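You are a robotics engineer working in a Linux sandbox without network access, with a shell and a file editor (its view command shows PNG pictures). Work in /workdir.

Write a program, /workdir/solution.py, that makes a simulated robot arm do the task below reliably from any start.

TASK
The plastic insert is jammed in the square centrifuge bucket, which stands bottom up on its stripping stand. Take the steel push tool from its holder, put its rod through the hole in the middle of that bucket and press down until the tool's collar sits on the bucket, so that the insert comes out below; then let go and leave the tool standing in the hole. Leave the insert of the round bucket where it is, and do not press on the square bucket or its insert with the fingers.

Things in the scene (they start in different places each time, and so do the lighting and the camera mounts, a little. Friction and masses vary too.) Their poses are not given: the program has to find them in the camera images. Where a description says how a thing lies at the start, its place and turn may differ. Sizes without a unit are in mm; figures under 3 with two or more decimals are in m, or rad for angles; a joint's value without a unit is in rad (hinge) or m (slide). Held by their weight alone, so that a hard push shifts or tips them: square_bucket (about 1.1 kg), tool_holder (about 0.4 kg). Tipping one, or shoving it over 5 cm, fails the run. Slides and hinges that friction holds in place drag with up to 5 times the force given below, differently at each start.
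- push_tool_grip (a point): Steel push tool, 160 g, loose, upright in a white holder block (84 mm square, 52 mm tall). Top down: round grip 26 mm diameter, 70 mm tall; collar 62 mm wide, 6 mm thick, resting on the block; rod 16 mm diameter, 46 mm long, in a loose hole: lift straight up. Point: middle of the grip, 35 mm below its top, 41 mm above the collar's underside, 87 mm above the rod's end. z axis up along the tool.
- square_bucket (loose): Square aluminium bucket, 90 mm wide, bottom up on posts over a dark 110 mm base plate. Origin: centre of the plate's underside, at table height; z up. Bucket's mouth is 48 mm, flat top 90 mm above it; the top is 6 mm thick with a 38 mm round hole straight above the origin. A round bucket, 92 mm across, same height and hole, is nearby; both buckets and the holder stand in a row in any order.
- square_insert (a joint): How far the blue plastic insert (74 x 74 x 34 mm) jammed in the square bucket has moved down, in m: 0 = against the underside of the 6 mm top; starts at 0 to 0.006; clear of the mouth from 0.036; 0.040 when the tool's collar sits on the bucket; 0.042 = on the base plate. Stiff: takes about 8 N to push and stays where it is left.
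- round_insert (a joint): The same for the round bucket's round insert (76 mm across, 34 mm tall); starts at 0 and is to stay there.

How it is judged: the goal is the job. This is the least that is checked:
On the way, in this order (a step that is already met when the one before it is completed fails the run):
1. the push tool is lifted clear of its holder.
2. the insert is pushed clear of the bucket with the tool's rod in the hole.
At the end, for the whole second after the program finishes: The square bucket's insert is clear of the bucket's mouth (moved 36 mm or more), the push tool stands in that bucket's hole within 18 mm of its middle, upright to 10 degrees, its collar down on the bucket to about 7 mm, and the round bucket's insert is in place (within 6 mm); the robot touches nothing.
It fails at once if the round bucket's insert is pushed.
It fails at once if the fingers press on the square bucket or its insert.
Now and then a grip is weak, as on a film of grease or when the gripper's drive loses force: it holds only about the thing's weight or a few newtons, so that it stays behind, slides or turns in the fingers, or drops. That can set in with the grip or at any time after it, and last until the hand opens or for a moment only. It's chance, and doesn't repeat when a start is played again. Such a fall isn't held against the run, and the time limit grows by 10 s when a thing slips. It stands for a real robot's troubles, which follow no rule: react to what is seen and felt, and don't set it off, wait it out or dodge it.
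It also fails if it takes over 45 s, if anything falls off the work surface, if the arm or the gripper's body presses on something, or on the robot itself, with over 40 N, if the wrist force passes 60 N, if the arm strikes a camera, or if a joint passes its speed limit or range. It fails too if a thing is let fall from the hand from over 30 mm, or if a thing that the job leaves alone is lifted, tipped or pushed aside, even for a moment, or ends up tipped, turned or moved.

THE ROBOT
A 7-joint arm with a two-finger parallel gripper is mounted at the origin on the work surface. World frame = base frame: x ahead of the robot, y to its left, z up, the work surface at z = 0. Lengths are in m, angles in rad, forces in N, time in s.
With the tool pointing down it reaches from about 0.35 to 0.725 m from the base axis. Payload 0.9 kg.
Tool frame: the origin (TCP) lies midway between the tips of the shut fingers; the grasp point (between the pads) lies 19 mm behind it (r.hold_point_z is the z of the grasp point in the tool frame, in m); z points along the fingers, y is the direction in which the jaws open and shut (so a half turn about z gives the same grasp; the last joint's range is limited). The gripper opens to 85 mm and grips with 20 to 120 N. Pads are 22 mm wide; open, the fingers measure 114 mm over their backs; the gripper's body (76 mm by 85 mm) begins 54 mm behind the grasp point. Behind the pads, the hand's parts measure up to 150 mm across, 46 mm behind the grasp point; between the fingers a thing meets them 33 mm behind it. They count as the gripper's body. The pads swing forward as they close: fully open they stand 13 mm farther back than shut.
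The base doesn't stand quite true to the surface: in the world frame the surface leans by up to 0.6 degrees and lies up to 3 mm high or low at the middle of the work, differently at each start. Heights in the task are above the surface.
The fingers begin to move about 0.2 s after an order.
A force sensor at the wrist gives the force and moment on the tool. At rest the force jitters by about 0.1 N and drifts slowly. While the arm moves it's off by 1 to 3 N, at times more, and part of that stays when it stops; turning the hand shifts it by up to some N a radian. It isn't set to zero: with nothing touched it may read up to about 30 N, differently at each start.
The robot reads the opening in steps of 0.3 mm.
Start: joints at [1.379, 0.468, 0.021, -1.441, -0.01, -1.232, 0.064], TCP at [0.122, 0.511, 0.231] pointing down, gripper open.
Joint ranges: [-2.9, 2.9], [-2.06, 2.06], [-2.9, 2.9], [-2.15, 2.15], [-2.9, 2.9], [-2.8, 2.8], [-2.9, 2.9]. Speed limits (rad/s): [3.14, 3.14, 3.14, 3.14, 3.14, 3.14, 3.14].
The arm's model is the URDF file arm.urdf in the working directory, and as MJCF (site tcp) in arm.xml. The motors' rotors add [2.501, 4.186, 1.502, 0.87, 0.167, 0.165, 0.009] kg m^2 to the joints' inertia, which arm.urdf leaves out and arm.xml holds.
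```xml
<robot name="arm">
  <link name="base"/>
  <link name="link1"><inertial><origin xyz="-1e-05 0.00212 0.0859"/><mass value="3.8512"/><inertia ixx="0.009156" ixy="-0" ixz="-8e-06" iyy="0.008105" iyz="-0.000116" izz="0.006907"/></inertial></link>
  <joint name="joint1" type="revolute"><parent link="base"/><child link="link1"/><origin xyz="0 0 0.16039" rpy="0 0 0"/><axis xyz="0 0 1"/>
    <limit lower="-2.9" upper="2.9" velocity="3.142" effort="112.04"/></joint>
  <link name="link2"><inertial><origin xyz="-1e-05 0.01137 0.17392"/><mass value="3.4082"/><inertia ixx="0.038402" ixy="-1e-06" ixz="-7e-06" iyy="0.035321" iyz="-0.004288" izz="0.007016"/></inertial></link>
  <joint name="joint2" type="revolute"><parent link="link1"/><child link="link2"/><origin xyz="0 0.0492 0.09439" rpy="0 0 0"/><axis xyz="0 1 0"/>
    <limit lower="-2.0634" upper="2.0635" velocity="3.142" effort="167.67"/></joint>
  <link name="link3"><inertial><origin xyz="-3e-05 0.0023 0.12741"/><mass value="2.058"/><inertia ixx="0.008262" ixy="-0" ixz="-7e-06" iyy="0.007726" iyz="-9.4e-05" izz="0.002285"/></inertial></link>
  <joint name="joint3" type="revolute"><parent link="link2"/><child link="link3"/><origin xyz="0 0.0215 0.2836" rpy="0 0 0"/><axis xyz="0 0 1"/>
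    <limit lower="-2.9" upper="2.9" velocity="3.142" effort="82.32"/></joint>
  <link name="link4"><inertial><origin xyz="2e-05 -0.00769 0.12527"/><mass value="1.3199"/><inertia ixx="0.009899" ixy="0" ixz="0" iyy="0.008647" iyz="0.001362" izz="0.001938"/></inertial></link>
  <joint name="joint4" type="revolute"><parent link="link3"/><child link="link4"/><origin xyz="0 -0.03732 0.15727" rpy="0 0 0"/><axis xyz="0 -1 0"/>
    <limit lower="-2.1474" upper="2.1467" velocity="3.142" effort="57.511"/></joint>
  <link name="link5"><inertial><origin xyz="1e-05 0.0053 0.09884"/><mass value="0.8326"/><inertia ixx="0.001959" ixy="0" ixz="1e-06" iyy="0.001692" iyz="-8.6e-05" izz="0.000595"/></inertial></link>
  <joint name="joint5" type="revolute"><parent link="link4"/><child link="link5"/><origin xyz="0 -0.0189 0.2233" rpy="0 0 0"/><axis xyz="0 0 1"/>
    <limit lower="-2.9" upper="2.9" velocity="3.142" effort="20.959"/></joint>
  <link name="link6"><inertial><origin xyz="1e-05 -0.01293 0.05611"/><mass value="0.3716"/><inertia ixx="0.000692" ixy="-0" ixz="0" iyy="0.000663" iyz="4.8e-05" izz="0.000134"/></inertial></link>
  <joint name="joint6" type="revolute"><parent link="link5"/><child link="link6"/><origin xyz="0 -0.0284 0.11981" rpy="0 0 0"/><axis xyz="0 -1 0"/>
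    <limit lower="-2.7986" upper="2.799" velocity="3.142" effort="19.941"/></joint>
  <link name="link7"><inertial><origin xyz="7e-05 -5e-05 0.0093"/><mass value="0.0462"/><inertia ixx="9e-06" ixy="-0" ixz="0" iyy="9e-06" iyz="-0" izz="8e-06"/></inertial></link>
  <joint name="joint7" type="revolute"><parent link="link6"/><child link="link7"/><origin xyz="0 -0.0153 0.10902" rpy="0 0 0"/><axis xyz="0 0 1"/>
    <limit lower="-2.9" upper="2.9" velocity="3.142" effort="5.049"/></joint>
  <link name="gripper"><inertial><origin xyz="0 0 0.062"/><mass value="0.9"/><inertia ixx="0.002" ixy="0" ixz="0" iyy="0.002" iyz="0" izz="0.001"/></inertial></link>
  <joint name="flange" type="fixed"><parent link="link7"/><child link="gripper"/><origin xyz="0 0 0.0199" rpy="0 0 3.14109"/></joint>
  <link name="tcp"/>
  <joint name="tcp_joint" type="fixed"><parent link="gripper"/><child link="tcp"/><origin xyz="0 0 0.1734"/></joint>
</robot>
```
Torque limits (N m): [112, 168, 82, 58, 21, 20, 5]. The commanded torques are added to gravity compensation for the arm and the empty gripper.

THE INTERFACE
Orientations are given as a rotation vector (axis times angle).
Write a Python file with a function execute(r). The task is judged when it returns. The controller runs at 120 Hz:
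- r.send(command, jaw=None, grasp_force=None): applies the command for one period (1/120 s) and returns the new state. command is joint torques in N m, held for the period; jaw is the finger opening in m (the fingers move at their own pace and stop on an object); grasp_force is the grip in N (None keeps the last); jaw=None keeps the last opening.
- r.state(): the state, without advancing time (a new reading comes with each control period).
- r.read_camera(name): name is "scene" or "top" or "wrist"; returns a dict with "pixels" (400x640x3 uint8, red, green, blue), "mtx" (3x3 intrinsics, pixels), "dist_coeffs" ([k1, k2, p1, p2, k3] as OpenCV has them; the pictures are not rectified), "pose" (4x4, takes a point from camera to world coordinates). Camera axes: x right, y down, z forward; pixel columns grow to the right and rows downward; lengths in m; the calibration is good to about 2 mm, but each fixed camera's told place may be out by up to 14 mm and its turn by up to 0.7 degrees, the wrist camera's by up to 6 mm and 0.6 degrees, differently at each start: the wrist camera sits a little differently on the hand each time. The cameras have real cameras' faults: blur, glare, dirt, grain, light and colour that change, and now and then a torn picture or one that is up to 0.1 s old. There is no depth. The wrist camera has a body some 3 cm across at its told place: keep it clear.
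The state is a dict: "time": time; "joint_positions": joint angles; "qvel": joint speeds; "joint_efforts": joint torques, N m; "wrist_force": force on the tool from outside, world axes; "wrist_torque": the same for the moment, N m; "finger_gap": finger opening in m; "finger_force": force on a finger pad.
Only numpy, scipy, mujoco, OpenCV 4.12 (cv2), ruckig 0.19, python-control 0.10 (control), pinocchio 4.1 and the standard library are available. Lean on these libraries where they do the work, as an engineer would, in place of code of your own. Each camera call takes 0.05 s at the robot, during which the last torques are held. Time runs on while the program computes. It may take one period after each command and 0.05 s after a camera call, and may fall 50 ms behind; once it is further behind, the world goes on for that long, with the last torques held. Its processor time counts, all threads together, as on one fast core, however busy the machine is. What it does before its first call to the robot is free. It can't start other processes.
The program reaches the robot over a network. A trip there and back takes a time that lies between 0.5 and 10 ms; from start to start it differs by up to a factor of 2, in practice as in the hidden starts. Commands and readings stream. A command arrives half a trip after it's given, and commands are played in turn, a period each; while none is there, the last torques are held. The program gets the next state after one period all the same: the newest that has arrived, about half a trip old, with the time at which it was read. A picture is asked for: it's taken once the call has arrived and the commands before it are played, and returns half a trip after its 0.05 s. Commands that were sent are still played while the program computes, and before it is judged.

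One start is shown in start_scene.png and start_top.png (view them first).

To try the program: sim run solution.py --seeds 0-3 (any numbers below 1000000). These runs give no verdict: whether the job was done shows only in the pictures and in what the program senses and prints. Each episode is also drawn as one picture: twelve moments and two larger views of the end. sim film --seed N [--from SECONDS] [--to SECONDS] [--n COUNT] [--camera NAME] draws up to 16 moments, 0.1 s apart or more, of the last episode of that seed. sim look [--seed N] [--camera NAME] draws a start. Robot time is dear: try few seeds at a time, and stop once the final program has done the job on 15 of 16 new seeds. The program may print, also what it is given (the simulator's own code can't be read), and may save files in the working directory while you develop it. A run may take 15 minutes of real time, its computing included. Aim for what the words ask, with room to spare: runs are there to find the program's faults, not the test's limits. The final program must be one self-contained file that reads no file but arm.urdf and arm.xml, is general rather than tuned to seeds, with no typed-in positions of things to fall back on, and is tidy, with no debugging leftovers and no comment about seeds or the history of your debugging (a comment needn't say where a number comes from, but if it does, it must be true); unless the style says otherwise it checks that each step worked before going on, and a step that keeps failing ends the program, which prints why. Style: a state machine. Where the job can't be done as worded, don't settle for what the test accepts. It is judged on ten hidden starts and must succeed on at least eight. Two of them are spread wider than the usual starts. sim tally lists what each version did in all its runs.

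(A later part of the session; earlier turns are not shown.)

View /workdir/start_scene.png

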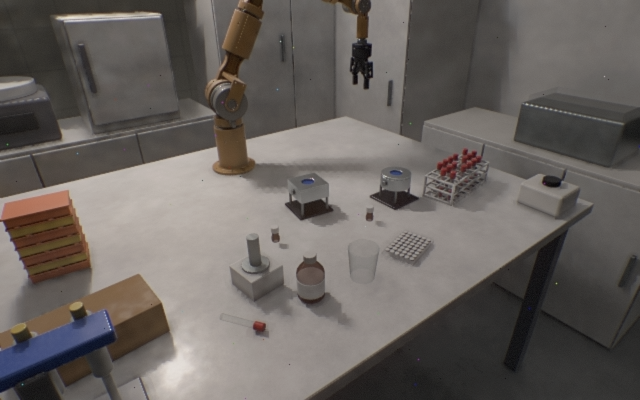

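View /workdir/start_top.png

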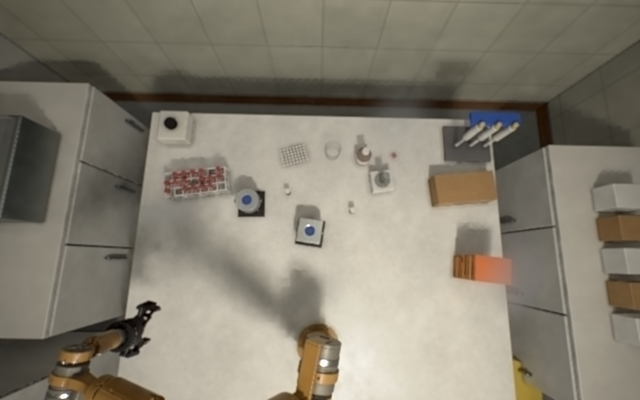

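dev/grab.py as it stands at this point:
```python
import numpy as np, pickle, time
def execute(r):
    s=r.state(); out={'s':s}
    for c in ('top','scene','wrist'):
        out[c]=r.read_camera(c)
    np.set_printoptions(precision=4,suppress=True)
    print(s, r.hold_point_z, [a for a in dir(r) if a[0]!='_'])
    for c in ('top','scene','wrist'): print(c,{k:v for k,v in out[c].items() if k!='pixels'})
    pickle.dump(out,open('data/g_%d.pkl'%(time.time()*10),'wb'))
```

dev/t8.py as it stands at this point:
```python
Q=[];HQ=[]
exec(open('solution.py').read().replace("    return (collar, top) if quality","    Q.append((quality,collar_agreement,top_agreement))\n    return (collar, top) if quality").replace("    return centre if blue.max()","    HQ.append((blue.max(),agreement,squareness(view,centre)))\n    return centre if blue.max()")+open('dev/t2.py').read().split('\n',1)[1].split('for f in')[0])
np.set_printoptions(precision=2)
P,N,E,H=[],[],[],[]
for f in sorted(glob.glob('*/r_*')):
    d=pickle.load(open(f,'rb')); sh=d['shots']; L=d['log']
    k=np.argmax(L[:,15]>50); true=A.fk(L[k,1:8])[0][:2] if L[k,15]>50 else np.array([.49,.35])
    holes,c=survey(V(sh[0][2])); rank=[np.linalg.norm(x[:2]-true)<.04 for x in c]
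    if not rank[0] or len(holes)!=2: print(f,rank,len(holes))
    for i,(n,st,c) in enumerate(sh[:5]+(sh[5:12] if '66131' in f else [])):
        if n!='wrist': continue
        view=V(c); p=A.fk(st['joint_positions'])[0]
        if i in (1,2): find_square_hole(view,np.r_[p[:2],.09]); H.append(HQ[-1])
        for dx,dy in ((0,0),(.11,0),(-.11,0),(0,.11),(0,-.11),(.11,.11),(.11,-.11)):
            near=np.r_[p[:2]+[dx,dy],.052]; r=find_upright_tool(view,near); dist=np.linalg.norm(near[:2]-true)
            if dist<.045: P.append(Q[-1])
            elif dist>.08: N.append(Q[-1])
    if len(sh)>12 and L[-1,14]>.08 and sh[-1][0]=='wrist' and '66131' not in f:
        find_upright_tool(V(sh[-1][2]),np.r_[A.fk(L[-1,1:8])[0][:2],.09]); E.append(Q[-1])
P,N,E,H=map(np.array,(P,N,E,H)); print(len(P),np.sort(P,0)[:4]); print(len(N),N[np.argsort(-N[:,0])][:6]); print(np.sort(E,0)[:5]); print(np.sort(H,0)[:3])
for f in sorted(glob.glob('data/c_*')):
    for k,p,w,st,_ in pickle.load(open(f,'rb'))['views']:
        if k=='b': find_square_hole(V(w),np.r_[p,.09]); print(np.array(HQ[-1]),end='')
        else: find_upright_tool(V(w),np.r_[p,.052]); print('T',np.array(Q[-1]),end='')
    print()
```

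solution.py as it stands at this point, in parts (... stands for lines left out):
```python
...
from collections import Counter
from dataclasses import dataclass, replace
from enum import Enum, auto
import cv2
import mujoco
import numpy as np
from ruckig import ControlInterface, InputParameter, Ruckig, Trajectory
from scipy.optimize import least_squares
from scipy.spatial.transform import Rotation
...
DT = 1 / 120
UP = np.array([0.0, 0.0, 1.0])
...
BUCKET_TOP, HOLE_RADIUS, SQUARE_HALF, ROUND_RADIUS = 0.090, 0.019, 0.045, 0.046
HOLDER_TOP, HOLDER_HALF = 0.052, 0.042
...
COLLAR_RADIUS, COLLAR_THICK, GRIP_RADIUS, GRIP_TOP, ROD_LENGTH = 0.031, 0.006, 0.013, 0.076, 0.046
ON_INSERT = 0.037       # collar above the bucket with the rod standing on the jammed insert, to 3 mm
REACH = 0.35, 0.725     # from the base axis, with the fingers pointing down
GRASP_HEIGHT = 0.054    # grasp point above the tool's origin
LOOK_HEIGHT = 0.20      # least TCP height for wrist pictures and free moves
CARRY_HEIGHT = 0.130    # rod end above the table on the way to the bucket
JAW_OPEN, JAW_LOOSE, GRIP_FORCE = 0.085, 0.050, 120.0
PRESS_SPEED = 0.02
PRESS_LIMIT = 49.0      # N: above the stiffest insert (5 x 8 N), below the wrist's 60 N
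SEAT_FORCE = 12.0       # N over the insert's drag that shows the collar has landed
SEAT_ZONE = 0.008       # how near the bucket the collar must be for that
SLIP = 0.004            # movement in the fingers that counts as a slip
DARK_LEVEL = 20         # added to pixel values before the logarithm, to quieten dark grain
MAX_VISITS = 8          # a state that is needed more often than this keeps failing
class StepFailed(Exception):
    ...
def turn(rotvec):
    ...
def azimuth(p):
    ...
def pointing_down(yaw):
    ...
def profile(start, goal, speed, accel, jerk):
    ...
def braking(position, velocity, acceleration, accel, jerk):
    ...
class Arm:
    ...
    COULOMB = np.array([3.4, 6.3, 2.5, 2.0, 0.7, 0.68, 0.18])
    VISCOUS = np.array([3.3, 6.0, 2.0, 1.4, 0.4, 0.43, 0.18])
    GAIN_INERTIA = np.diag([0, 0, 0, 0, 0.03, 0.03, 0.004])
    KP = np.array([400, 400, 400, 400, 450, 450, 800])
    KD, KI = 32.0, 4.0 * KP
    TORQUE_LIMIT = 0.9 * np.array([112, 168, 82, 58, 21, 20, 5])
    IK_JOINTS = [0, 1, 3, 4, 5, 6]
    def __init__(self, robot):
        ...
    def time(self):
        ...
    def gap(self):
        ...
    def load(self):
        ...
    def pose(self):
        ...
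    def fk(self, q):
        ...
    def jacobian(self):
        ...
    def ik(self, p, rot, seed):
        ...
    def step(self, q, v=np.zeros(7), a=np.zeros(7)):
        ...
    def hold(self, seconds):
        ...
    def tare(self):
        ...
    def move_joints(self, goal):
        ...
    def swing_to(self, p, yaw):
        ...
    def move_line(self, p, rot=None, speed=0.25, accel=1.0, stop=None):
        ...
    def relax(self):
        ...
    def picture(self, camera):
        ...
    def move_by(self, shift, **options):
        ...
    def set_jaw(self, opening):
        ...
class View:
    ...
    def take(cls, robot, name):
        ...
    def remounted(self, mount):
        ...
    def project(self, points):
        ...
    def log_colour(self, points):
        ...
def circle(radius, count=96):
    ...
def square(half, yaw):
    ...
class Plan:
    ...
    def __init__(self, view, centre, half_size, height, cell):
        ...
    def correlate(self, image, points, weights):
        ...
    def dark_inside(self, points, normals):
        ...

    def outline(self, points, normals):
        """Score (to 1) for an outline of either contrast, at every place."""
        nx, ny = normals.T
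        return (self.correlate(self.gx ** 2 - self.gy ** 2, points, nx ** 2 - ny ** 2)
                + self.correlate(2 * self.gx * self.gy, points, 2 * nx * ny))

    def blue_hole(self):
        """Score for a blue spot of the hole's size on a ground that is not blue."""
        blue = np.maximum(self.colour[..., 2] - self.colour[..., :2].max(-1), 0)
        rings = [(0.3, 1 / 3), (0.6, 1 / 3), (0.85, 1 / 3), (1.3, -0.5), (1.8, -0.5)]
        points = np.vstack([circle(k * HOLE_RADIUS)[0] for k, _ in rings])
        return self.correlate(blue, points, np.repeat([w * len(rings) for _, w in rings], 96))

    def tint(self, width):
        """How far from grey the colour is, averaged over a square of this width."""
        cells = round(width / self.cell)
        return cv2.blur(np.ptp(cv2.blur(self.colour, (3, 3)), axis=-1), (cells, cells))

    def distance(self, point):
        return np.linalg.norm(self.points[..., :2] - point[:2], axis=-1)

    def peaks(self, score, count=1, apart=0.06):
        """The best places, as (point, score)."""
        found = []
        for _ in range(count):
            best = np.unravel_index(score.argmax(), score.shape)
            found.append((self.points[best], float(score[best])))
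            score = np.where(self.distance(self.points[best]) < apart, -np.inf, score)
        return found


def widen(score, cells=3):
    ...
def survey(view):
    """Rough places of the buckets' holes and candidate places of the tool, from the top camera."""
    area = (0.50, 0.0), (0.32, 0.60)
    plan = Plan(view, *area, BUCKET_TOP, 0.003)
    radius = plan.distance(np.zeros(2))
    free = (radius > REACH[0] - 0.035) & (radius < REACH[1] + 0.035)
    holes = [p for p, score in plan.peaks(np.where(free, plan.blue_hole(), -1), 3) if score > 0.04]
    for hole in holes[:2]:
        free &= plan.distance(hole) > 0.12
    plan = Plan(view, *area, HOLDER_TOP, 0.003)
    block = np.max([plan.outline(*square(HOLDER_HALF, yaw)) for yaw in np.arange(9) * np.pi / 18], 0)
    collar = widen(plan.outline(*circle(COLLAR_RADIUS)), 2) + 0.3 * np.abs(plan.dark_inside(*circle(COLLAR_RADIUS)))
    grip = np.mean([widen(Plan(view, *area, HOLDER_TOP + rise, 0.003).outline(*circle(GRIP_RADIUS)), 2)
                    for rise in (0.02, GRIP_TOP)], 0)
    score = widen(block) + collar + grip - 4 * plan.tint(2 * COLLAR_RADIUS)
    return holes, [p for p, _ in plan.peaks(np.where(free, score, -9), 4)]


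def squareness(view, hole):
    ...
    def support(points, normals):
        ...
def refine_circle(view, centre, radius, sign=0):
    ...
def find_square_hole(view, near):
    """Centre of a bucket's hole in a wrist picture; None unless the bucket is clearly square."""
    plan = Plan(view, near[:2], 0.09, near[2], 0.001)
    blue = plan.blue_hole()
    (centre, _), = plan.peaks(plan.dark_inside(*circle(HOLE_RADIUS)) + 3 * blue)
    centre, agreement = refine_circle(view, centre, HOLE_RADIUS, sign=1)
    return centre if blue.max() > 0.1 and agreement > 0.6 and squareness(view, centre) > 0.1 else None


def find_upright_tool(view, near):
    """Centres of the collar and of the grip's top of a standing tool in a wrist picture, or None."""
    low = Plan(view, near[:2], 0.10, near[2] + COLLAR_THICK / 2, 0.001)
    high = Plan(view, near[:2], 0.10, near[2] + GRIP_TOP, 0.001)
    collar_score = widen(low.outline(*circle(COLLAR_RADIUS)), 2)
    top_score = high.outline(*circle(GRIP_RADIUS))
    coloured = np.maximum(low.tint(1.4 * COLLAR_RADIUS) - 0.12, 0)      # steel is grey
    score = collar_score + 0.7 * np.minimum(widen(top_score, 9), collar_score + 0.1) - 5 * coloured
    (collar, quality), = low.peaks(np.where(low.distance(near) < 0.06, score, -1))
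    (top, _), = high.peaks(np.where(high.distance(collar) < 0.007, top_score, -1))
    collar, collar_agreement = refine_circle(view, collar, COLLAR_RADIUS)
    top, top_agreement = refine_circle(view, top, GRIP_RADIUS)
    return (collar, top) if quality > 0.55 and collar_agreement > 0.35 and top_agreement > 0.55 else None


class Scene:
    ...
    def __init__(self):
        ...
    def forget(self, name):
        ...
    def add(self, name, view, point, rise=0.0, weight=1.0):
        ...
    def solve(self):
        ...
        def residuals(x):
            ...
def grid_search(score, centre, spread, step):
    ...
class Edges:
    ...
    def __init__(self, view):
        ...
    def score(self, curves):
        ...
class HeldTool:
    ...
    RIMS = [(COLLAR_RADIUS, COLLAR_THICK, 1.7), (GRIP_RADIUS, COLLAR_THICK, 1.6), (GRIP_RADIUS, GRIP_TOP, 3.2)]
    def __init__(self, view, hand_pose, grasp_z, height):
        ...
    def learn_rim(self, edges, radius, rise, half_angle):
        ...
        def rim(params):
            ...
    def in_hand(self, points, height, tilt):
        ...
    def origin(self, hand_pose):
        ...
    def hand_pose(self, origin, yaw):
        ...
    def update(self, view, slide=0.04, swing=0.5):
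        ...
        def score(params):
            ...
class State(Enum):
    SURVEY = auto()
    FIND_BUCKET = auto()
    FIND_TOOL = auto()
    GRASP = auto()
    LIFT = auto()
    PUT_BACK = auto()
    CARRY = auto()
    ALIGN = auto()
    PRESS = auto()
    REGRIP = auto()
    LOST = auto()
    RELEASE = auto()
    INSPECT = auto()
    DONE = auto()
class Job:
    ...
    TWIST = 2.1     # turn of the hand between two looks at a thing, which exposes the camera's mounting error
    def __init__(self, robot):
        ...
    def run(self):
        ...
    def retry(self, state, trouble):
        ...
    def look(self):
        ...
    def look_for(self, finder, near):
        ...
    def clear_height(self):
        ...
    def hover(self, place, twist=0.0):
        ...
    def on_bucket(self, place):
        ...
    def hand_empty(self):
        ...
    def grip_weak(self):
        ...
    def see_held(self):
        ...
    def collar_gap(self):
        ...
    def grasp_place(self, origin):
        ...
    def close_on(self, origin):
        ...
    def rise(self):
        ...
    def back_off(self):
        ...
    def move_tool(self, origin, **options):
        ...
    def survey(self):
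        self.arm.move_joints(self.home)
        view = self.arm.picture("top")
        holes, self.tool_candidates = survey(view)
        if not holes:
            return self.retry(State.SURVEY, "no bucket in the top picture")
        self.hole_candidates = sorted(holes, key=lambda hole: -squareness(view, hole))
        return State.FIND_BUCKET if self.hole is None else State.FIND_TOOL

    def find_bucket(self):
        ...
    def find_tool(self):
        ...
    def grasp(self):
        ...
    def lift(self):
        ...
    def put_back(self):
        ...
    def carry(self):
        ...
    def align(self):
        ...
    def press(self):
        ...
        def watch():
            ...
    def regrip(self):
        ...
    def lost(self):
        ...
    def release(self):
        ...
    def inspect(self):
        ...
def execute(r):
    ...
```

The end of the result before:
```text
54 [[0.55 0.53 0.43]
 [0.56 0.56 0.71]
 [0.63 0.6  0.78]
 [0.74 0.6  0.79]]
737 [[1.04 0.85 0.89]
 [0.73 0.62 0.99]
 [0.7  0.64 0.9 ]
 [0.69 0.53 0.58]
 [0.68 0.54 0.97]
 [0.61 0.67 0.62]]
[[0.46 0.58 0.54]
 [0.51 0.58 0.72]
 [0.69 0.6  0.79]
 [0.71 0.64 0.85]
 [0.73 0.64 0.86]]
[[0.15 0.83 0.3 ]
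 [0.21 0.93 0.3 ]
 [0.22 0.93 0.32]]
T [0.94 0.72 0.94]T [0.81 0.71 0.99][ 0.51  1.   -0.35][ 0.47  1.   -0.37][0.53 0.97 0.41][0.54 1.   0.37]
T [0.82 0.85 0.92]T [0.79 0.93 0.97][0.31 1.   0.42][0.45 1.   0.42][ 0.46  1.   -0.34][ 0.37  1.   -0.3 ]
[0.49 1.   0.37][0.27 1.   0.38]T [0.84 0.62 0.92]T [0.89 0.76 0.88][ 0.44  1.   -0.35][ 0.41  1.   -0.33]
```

```bash
cd /workdir; python - <<'E'
s=open('dev/t8.py').read()
s=s.replace("Q.append((quality,collar_agreement,top_agreement))","ring=view.log_colour(collar+np.stack([np.c_[circle(r)[0],np.zeros(96)] for r in (.018,.023,.027)])).mean((0,1))-np.median(view.log_colour(low.points),(0,1)); Q.append((quality,collar_agreement,top_agreement,*ring,low.tint(.043)[np.unravel_index(low.distance(collar).argmin(),low.gx.shape)])); LAST[:]=[cv2.circle(view.pixels[...,::-1].copy(),tuple(view.project(top).astype(int).tolist()),4,(0,0,255),2)]")
s=s.replace("Q=[];","LAST=[];ims=[];Q=[];").replace("P.append(Q[-1])","P.append(Q[-1]); Q[-1][0]<.65 and (ims.append(LAST[0]),print('P',np.array(Q[-1])))").replace("N.append(Q[-1])","N.append(Q[-1]); Q[-1][0]>.6 and (ims.append(LAST[0]),print('N',np.array(Q[-1])))").replace("E.append(Q[-1])","E.append(Q[-1]); Q[-1][0]<.65 and (ims.append(LAST[0]),print('E',np.array(Q[-1])))")
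s=s.split("P,N,E,H=map")[0]+"ims+=[ims[0]*0]*12; cv2.imwrite('pics/o.png',np.vstack([np.hstack(ims[i:i+3]) for i in (0,3,6,9)]))"
exec(s)
E
```

View /workdir/pics/o.png

```text
N [ 0.61  0.67  0.62 -0.64 -0.64 -0.76  0.13]
N [ 0.69  0.53  0.58 -0.53 -0.6  -0.63  0.11]
P [ 0.55  0.64  0.43 -0.19 -0.19 -0.16  0.04]
N [ 0.6   0.65  0.69 -1.17 -1.16 -1.1   0.09]
E [ 0.46  0.71  1.   -0.35 -0.31 -0.2   0.14]
P [ 0.56  0.61  0.71 -0.54 -0.51 -0.43  0.12]
E [ 0.51  0.58  0.54 -0.46 -0.45 -0.44  0.03]
N [ 1.04  0.85  0.89 -0.35 -0.43 -0.46  0.08]
N [ 0.7   0.64  0.9  -0.47 -0.52 -0.54  0.1 ]
P [ 0.63  0.89  1.   -0.28 -0.23 -0.15  0.14]
N [ 0.73  0.62  0.99 -0.33 -0.41 -0.41  0.12]
N [ 0.68  0.54  0.97 -0.3  -0.33 -0.38  0.09]
```

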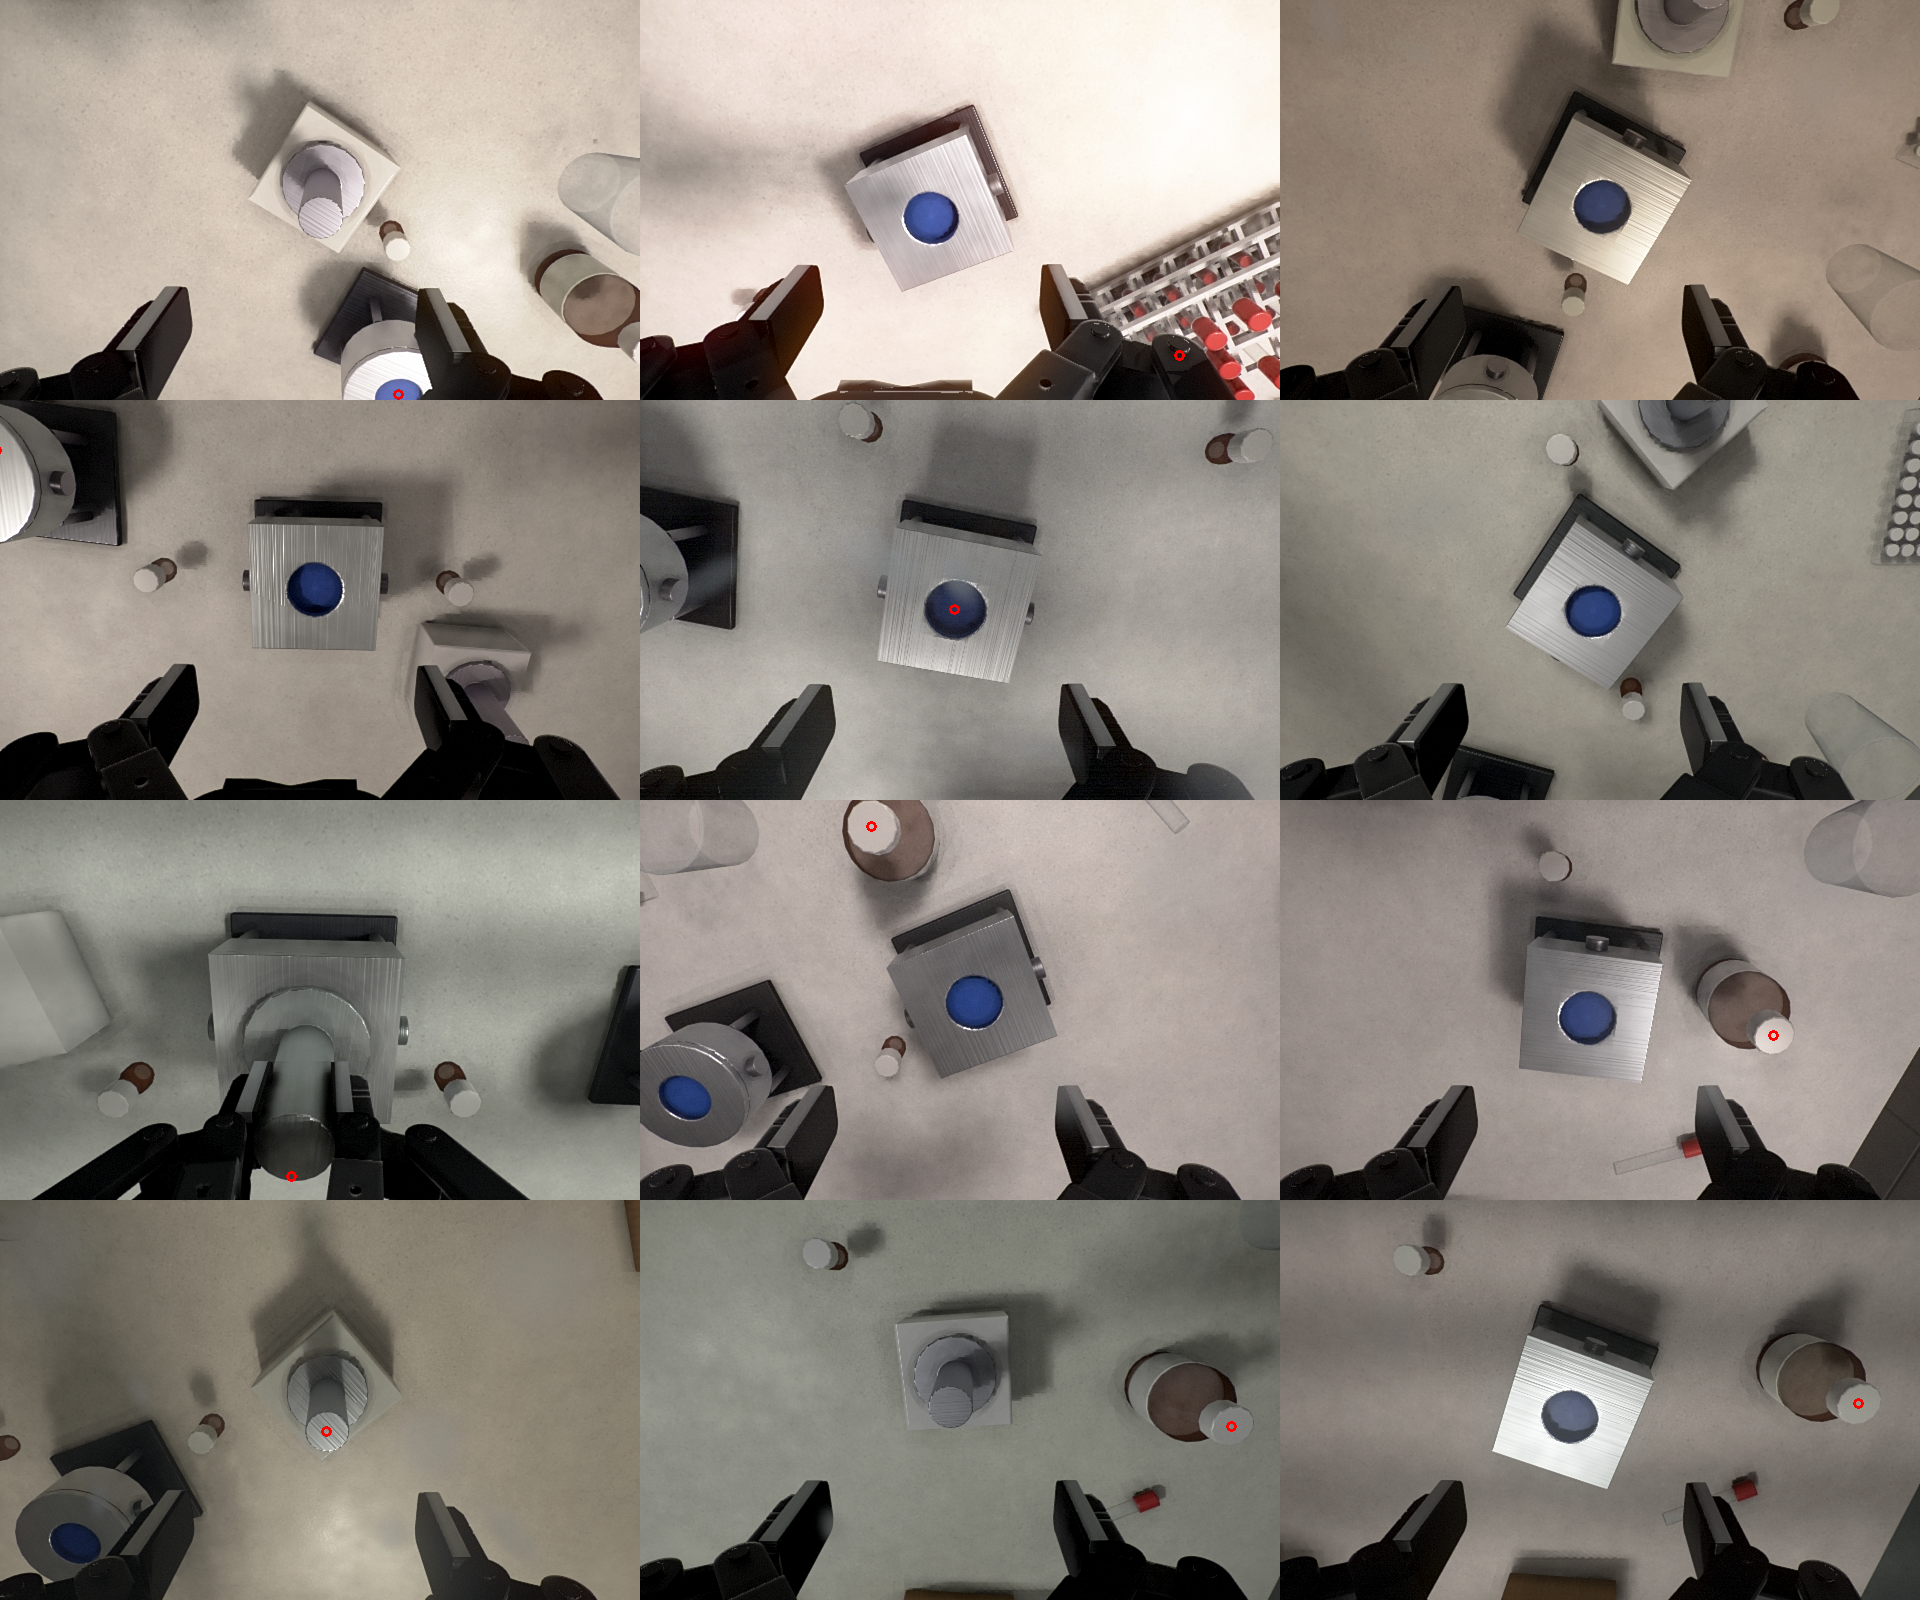

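```bash
cd /workdir; python - <<'E'
s=open('solution.py').read()
def rep(a,b):
    global s
    assert s.count(a)==1,a
    s=s.replace(a,b)
rep('''    coloured = np.maximum(low.tint(1.4 * COLLAR_RADIUS) - 0.12, 0)      # steel is grey
    score = collar_score + 0.7 * np.minimum(widen(top_score, 9), collar_score + 0.1) - 5 * coloured
''','''    red, green, blue = cv2.split(cv2.blur(low.colour, (45, 45)))
    not_steel = 12 * np.maximum(red - blue - 0.03, 0) + 5 * np.maximum(blue - np.maximum(red, green) - 0.13, 0)
    score = collar_score + 0.7 * np.minimum(widen(top_score, 9), collar_score + 0.1) - not_steel
''')
open('solution.py','w').write(s)
E
sed -i 's/if dist<.045: P/if dist<.045 and dx==dy==0: P/; s/elif dist>.08: N.append(Q\[-1\])/elif dist>.08: N.append(Q[-1]+(dx,dy))/' dev/t8.py; python dev/t8.py | head -22
mk(){ (cat solution.py; echo "WHEN,DELAY,LAST,LOOSE,HIDE=$2"; cat dev/inject.py $3 dev/rec.py) > dev/$1.py; }
mv data/r_* old/
mk i_lift "'lift',-1,99,0.0262,True"; mk i_lift2 "'lift',0.62,99,0.0262,False"; mk i_align "'align',0.45,0.3,0.03,False"; mk i_press "'press',0.0,99,0.0262,True"
sim run dev/i_lift.py --seeds 28; sim run dev/i_lift2.py --seeds 30; sim run dev/i_align.py --seeds 31; sim run dev/i_press.py --seeds 32
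```

```text
50 [[0.71 0.53 0.78]
 [0.74 0.56 0.79]
 [0.75 0.6  0.81]
 [0.75 0.6  0.83]]
737 [[ 0.6   0.65  0.69  0.11  0.11]
 [ 0.59  0.6   0.68  0.   -0.11]
 [ 0.56  0.65  0.58  0.   -0.11]
 [ 0.55  0.71  0.67  0.11  0.  ]
 [ 0.55  0.57  0.58  0.   -0.11]
 [ 0.55  0.61  0.57  0.    0.  ]]
[[0.51 0.58 0.54]
 [0.52 0.58 0.72]
 [0.69 0.58 0.79]
 [0.71 0.6  0.85]
 [0.73 0.64 0.86]]
[[0.15 0.83 0.3 ]
 [0.21 0.93 0.3 ]
 [0.22 0.93 0.32]]
T [0.94 0.72 0.94]T [0.81 0.71 0.99][ 0.51  1.   -0.35][ 0.47  1.   -0.37][0.53 0.97 0.41][0.54 1.   0.37]
T [0.82 0.85 0.92]T [0.79 0.93 0.97][0.31 1.   0.42][0.45 1.   0.42][ 0.46  1.   -0.34][ 0.37  1.   -0.3 ]
[0.49 1.   0.37][0.27 1.   0.38]T [0.84 0.62 0.92]T [0.89 0.76 0.88][ 0.44  1.   -0.35][ 0.41  1.   -0.33]
seed 28: ran (23.27 s, 0.13 s of it while the program computed)
  peaks (forces smoothed over 0.04 s; joint_speed as a share of its limit): {'wrist_N': 21.04, 'joint_speed': 0.71}
  printed:
     10.0 s: the tool slid in the fingers -> PUT_BACK
       [dev] gap 1.0 mm, drag 11.3, height 54.5 tilt 0.9
     21.9 s: done, the tool stands 1.8 mm from the hole's middle
    data/r_1799219194640.pkl
seed 28 drawn, picture: /workdir/pics/film_39_28.png
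1 run
seed 30: ran (21.97 s, 0.3 s of it while the program computed)
  peaks (forces smoothed over 0.04 s; joint_speed as a share of its limit): {'wrist_N': 21.81, 'joint_speed': 0.71}
  printed:
      9.7 s: the grip lost its force -> PUT_BACK
       [dev] gap 0.6 mm, drag 11.1, height 54.5 tilt 0.0
     20.6 s: done, the tool stands 1.7 mm from the hole's middle
    data/r_1799219226861.pkl
seed 30 drawn, picture: /workdir/pics/film_40_30.png
1 run
seed 31: ran (17.52 s, 0.12 s of it while the program computed)
  peaks (forces smoothed over 0.04 s; joint_speed as a share of its limit): {'wrist_N': 21.88, 'joint_speed': 0.71}
  printed:
       [dev] gap 0.2 mm, drag 9.5, height 68.7 tilt 0.0
     16.2 s: done, the tool stands 0.8 mm from the hole's middle
    data/r_1799219256337.pkl
seed 31 drawn, picture: /workdir/pics/film_41_31.png
1 run
seed 32: ran (15.35 s, 0.66 s of it while the program computed)
  peaks (forces smoothed over 0.04 s; joint_speed as a share of its limit): {'wrist_N': 2.14, 'joint_speed': 0.51}
  printed:
      2.1 s: no square bucket near [0.52 0.08] -> FIND_BUCKET
      2.1 s: the square bucket was not found -> SURVEY
      5.6 s: no square bucket near [0.53 0.08] -> FIND_BUCKET
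      5.6 s: the square bucket was not found -> SURVEY
      9.1 s: no square bucket near [0.53 0.08] -> FIND_BUCKET
      9.1 s: the square bucket was not found -> SURVEY
     12.5 s: no square bucket near [0.52 0.08] -> FIND_BUCKET
     12.5 s: the square bucket was not found -> SURVEY
     13.9 s: giving up: FIND_BUCKET keeps failing: the square bucket was not found
    data/r_1799219279279.pkl
seed 32 drawn, picture: /workdir/pics/film_42_32.png
1 run
```

```bash
cd /workdir; python - <<'E'
exec(open('solution.py').read()+open('dev/t2.py').read().split('\n',1)[1].split('for f in')[0])
np.set_printoptions(precision=3)
d=pickle.load(open('data/r_1799219279279.pkl','rb')); sh=d['shots']; v=V(sh[0][2])
plan=Plan(v,(.5,0),(.32,.6),.09,.003); print(plan.peaks(plan.blue_hole(),5))
cv2.imwrite('pics/o.png',np.hstack([cv2.resize(v.pixels[120:280,190:446,::-1],None,fx=2.5,fy=2.5,interpolation=cv2.INTER_CUBIC),sh[1][2]['pixels'][...,::-1]]))
E
```

View /workdir/pics/o.png

```text
[(array([0.522, 0.075, 0.09 ]), 0.07569660246372223), (array([ 0.801, -0.585,  0.09 ]), 0.03429350629448891), (array([ 0.804, -0.501,  0.09 ]), 0.03068079985678196), (array([ 0.741, -0.585,  0.09 ]), 0.02610115520656109), (array([0.465, 0.285, 0.09 ]), 0.016351178288459778)]
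```

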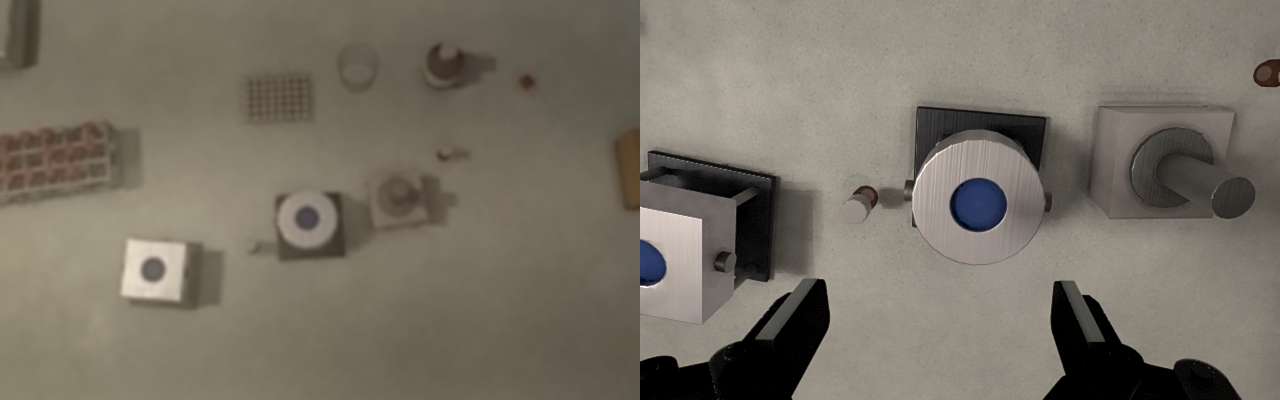

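```bash
cd /workdir; python - <<'E'
s=open('solution.py').read()
def rep(a,b):
    global s
    assert s.count(a)==1,a
    s=s.replace(a,b)
rep('''    holes = [p for p, score in plan.peaks(np.where(free, plan.blue_hole(), -1), 3) if score > 0.04]
    for hole in holes[:2]:
        free &= plan.distance(hole) > 0.12
    plan = Plan(view, *area, HOLDER_TOP, 0.003)
    block = np.max([plan.outline(*square(HOLDER_HALF, yaw)) for yaw in np.arange(9) * np.pi / 18], 0)
''','''    rim = np.maximum(plan.any_square(SQUARE_HALF), plan.outline(*circle(ROUND_RADIUS)))
    score = plan.dark_inside(*circle(HOLE_RADIUS)) + widen(rim) + 5 * plan.blue_hole()
    holes = [p for p, _ in plan.peaks(np.where(free, score, -9), 3)]
    for hole in holes[:2]:
        free &= plan.distance(hole) > 0.12
    holes[:2] = sorted(holes[:2], key=lambda hole: -squareness(view, hole))
    plan = Plan(view, *area, HOLDER_TOP, 0.003)
''')
rep("score = widen(block) +","score = widen(plan.any_square(HOLDER_HALF)) +")
rep('''"""Rough places of the buckets' holes and candidate places of the tool, from the top camera."""''','''"""Rough candidate places of the square bucket's hole and of the tool, best first, from the top camera."""''')
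rep('''    def blue_hole(self):''','''    def any_square(self, half):
        return np.max([self.outline(*square(half, yaw)) for yaw in np.arange(9) * np.pi / 18], 0)

    def blue_hole(self):''')
rep('''        view = self.arm.picture("top")
        holes, self.tool_candidates = survey(view)
        if not holes:
            return self.retry(State.SURVEY, "no bucket in the top picture")
        self.hole_candidates = sorted(holes, key=lambda hole: -squareness(view, hole))
''','''        self.hole_candidates, self.tool_candidates = survey(self.arm.picture("top"))
''')
rep("blue.max() > 0.1 and","blue.max() > 0.03 and")
rep("quality > 0.55","quality > 0.6")
open('solution.py','w').write(s)
E
cat > dev/grab.py <<'E'
import pickle, time
def execute(r):
    pickle.dump({'top':r.read_camera('top')},open('data/h_%d.pkl'%(time.time()*1e4),'wb'))
E
sim run dev/grab.py --seeds 100-123 | tail -1
cat > dev/t9.py <<'E'
PK=[]
exec(open('solution.py').read().replace("        return found\n","        PK.append([f[1] for f in found])\n        return found\n")+open('dev/t2.py').read().split('\n',1)[1].split('for f in')[0])
np.set_printoptions(precision=2); ims=[]
for f in sorted(glob.glob('data/h_*'))+sorted(glob.glob('*/r_*')):
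    d=pickle.load(open(f,'rb')); v=V(d['shots'][0][2] if 'shots' in d else d['top']); h,t=survey(v)
    if 'h_' in f or PK[-2][1]-PK[-2][2]<.8: print(f[-9:],np.array(PK[-2]),np.array(PK[-1]),np.array([squareness(v,x) for x in h[:2]]))
    im=v.pixels[...,::-1].copy(); im=cv2.resize(im[120:270,190:440],None,fx=1.9,fy=1.9)
    for p,c in ((h[0],(0,0,255)),(h[1],(255,0,0)),(t[0],(0,200,0))): cv2.circle(im,tuple(((v.project(p)-[190,120])*1.9).astype(int).tolist()),30,c,1)
    ims.append(im)
cv2.imwrite('pics/o.png',np.vstack([np.hstack(ims[i:i+4]) for i in range(0,28,4)]))
E
python dev/t9.py
```

View /workdir/pics/o.png

```text
24 run
05475.pkl [2.45 2.21 1.06] [1.27 0.56 0.56 0.48] [ 0.29 -0.2 ]
09620.pkl [2.47 2.08 1.14] [1.73 0.77 0.68 0.67] [ 0.38 -0.27]
09779.pkl [2.74 2.56 1.17] [1.44 0.88 0.87 0.65] [ 0.37 -0.17]
10611.pkl [2.75 2.67 1.18] [1.61 0.76 0.73 0.63] [ 0.32 -0.16]
50431.pkl [2.8  2.71 1.08] [1.57 0.86 0.77 0.7 ] [ 0.28 -0.21]
52453.pkl [2.37 1.83 1.01] [0.78 0.68 0.67 0.49] [ 0.31 -0.26]
52929.pkl [2.73 2.7  1.01] [1.19 0.85 0.78 0.76] [ 0.38 -0.2 ]
56089.pkl [2.59 2.47 1.19] [1.67 0.77 0.74 0.58] [ 0.34 -0.26]
91267.pkl [2.87 2.78 1.2 ] [0.95 0.84 0.56 0.54] [ 0.43 -0.19]
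91636.pkl [2.39 2.09 1.  ] [0.89 0.82 0.82 0.68] [ 0.34 -0.27]
93620.pkl [2.26 2.03 1.01] [0.86 0.82 0.75 0.7 ] [ 0.41 -0.18]
96170.pkl [2.63 2.54 1.13] [1.51 0.65 0.56 0.46] [ 0.38 -0.16]
31214.pkl [2.85 2.63 1.01] [1.9  0.73 0.73 0.63] [ 0.38 -0.26]
37091.pkl [2.47 2.44 1.15] [1.55 0.82 0.78 0.66] [ 0.27 -0.21]
39108.pkl [2.74 2.39 1.1 ] [1.35 0.77 0.75 0.72] [ 0.36 -0.16]
42459.pkl [2.16 2.04 1.09] [1.24 0.64 0.63 0.61] [ 0.21 -0.22]
73997.pkl [2.5  2.22 1.24] [1.4  0.68 0.61 0.59] [ 0.38 -0.22]
79815.pkl [2.64 2.44 1.14] [1.43 0.76 0.74 0.61] [ 0.36 -0.17]
83955.pkl [2.59 2.31 1.02] [1.43 0.63 0.62 0.54] [ 0.26 -0.16]
87105.pkl [2.76 2.45 1.06] [1.45 0.72 0.66 0.53] [ 0.31 -0.17]
15173.pkl [2.74 2.46 1.03] [1.2  0.73 0.63 0.59] [ 0.33 -0.18]
17948.pkl [2.56 2.39 1.05] [1.67 0.8  0.77 0.75] [ 0.25 -0.14]
26581.pkl [2.2  1.82 1.  ] [1.42 0.68 0.63 0.58] [ 0.39 -0.17]
26975.pkl [2.56 2.52 1.15] [1.65 0.82 0.73 0.64] [ 0.32 -0.31]
79279.pkl [2.09 1.76 1.  ] [1.22 0.66 0.58 0.52] [ 0.4  -0.29]
```

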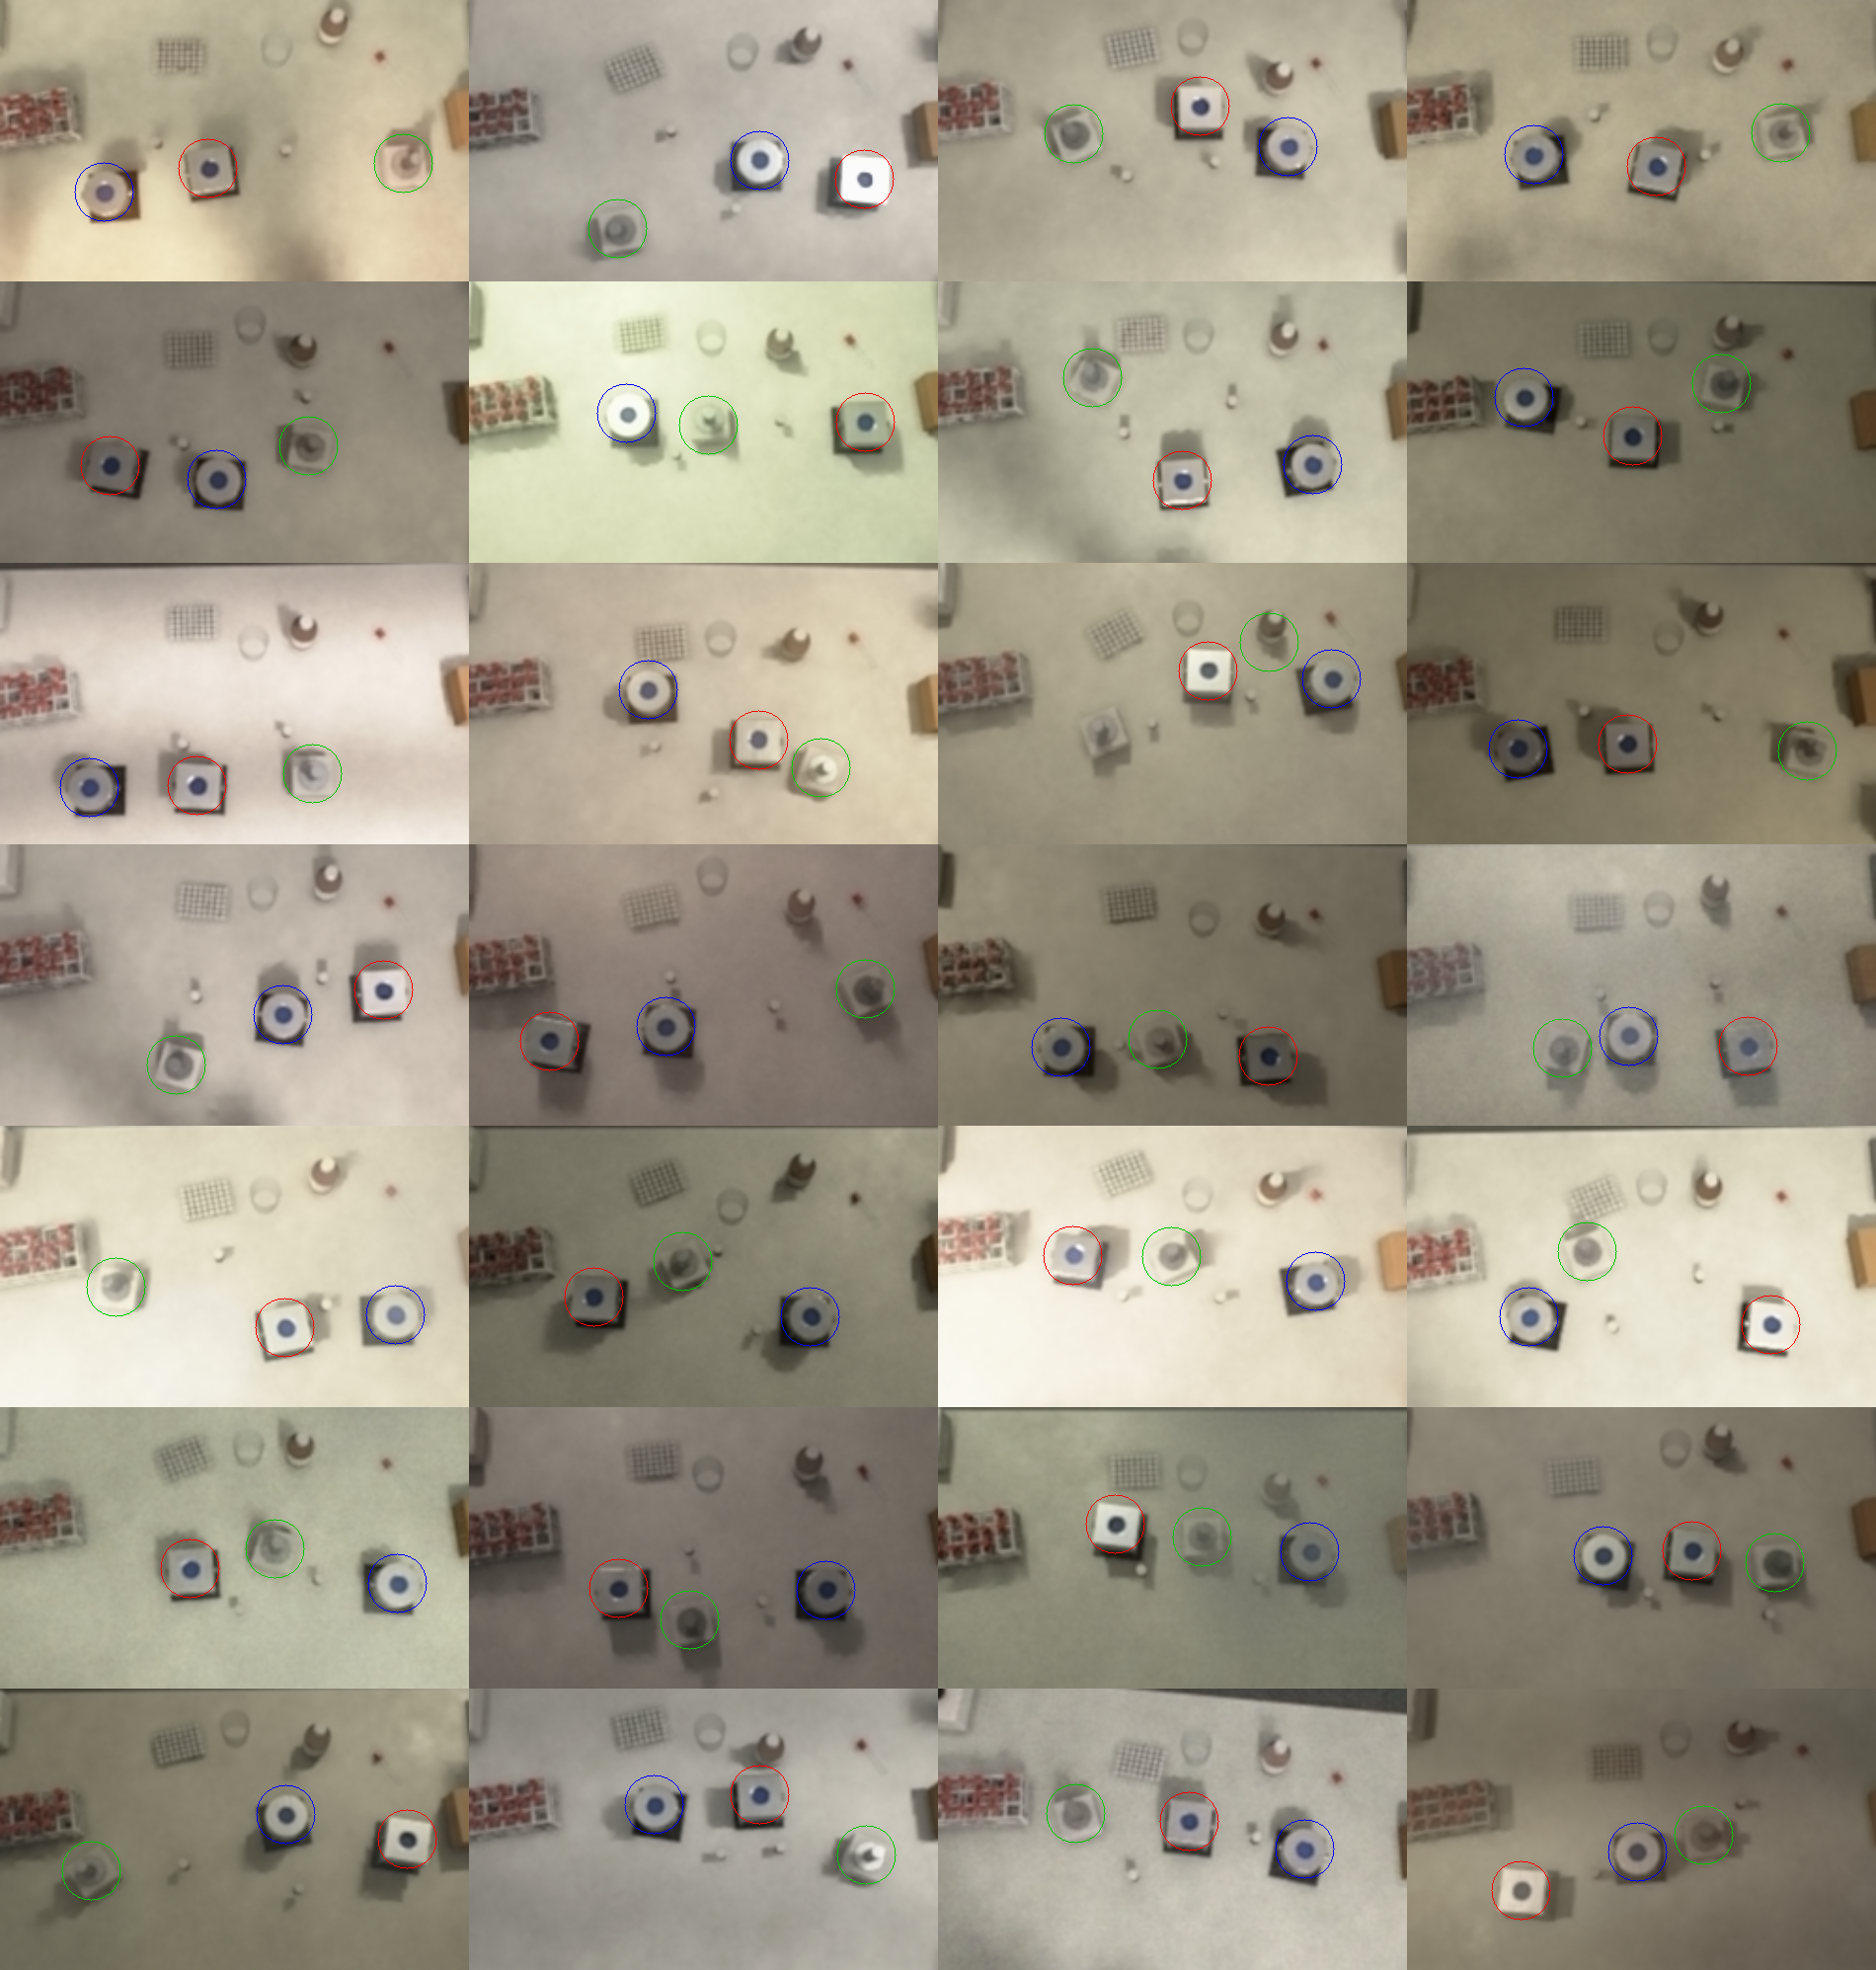

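```bash
cd /workdir; python - <<'E'
s=open('solution.py').read()
def rep(a,b):
    global s
    assert s.count(a)==1,a
    s=s.replace(a,b)
i=s.index("    def tint(");j=s.index("    def distance(")
s=s[:i]+'''    def not_steel(self):
        """Penalty for a collar-sized patch that is warmer in colour than the table, or strongly blue."""
        cells = round(1.5 * COLLAR_RADIUS / self.cell)
        red, green, blue = cv2.split(cv2.blur(self.colour, (cells, cells)))
        return 12 * np.maximum(red - blue - 0.03, 0) + 5 * np.maximum(blue - np.maximum(red, green) - 0.13, 0)

'''+s[j:]
rep('''    red, green, blue = cv2.split(cv2.blur(low.colour, (45, 45)))
    not_steel = 12 * np.maximum(red - blue - 0.03, 0) + 5 * np.maximum(blue - np.maximum(red, green) - 0.13, 0)
''','')
rep("+ 0.1) - not_steel","+ 0.1) - low.not_steel()")
rep("- 4 * plan.tint(2 * COLLAR_RADIUS)","- plan.not_steel()")
rep("plan.distance(hole) > 0.12","plan.distance(hole) > 0.10")
open('s2.py','w').write(s)
E
cat > dev/t10.py <<'E'
import sys,pickle,glob,numpy as np; sys.path.insert(0,'.')
import solution as a, s2 as b
np.set_printoptions(precision=2,suppress=True)
PK=[]; pk=b.Plan.peaks
def f(s,*x,**k): r=pk(s,*x,**k); PK.append([y[1] for y in r]); return r
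b.Plan.peaks=f
for fn in sorted(glob.glob('data/h_*'))+sorted(glob.glob('*/r_*')):
    d=pickle.load(open(fn,'rb')); s=d['shots'][0][2] if 'shots' in d else d['top']; v=a.View(s['pixels'],s['mtx'],s['dist_coeffs'],s['pose'][:3,:3],s['pose'][:3,3])
    ta=np.array(a.survey(v)[1])[:,:2]; tb=np.array(b.survey(v)[1])[:,:2]
    if np.linalg.norm(ta[0]-tb[0])>.03 or PK[-1][0]-PK[-1][1]<.25 or '93620' in fn: print(fn,ta.ravel(),tb.ravel(),np.array(PK[-1]))
E
python dev/t10.py
```

```text
data/h_17992193252453.pkl [ 0.58  0.04  0.73 -0.15  0.62  0.41  0.49  0.1 ] [ 0.58  0.04  0.62  0.41  0.73 -0.15  0.49  0.1 ] [0.88 0.83 0.81 0.56]
data/h_17992193291267.pkl [ 0.44 -0.16  0.6   0.38  0.75 -0.14  0.73 -0.03] [ 0.44 -0.16  0.6   0.38  0.73 -0.03  0.44  0.21] [1.14 0.95 0.59 0.59]
data/h_17992193291636.pkl [ 0.44 -0.23  0.58  0.39  0.37  0.02  0.71 -0.01] [ 0.44 -0.23  0.58  0.39  0.37  0.02  0.71 -0.01] [1.05 0.95 0.86 0.74]
data/h_17992193293620.pkl [ 0.7  -0.17  0.51  0.2   0.43  0.19  0.75  0.01] [ 0.51  0.2   0.7  -0.17  0.43  0.19  0.75  0.01] [1.03 0.99 0.78 0.75]
old/r_1799217890187.pkl [ 0.51  0.16  0.46 -0.12  0.71  0.11  0.62  0.41] [ 0.51  0.16  0.55 -0.18  0.46 -0.12  0.58 -0.41] [0.99 0.92 0.69 0.56]
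old/r_1799218453754.pkl [ 0.47 -0.31  0.6   0.4   0.76 -0.07  0.43 -0.25] [ 0.47 -0.31  0.6   0.4   0.76 -0.07  0.43 -0.25] [1.31 1.08 0.72 0.64]
```

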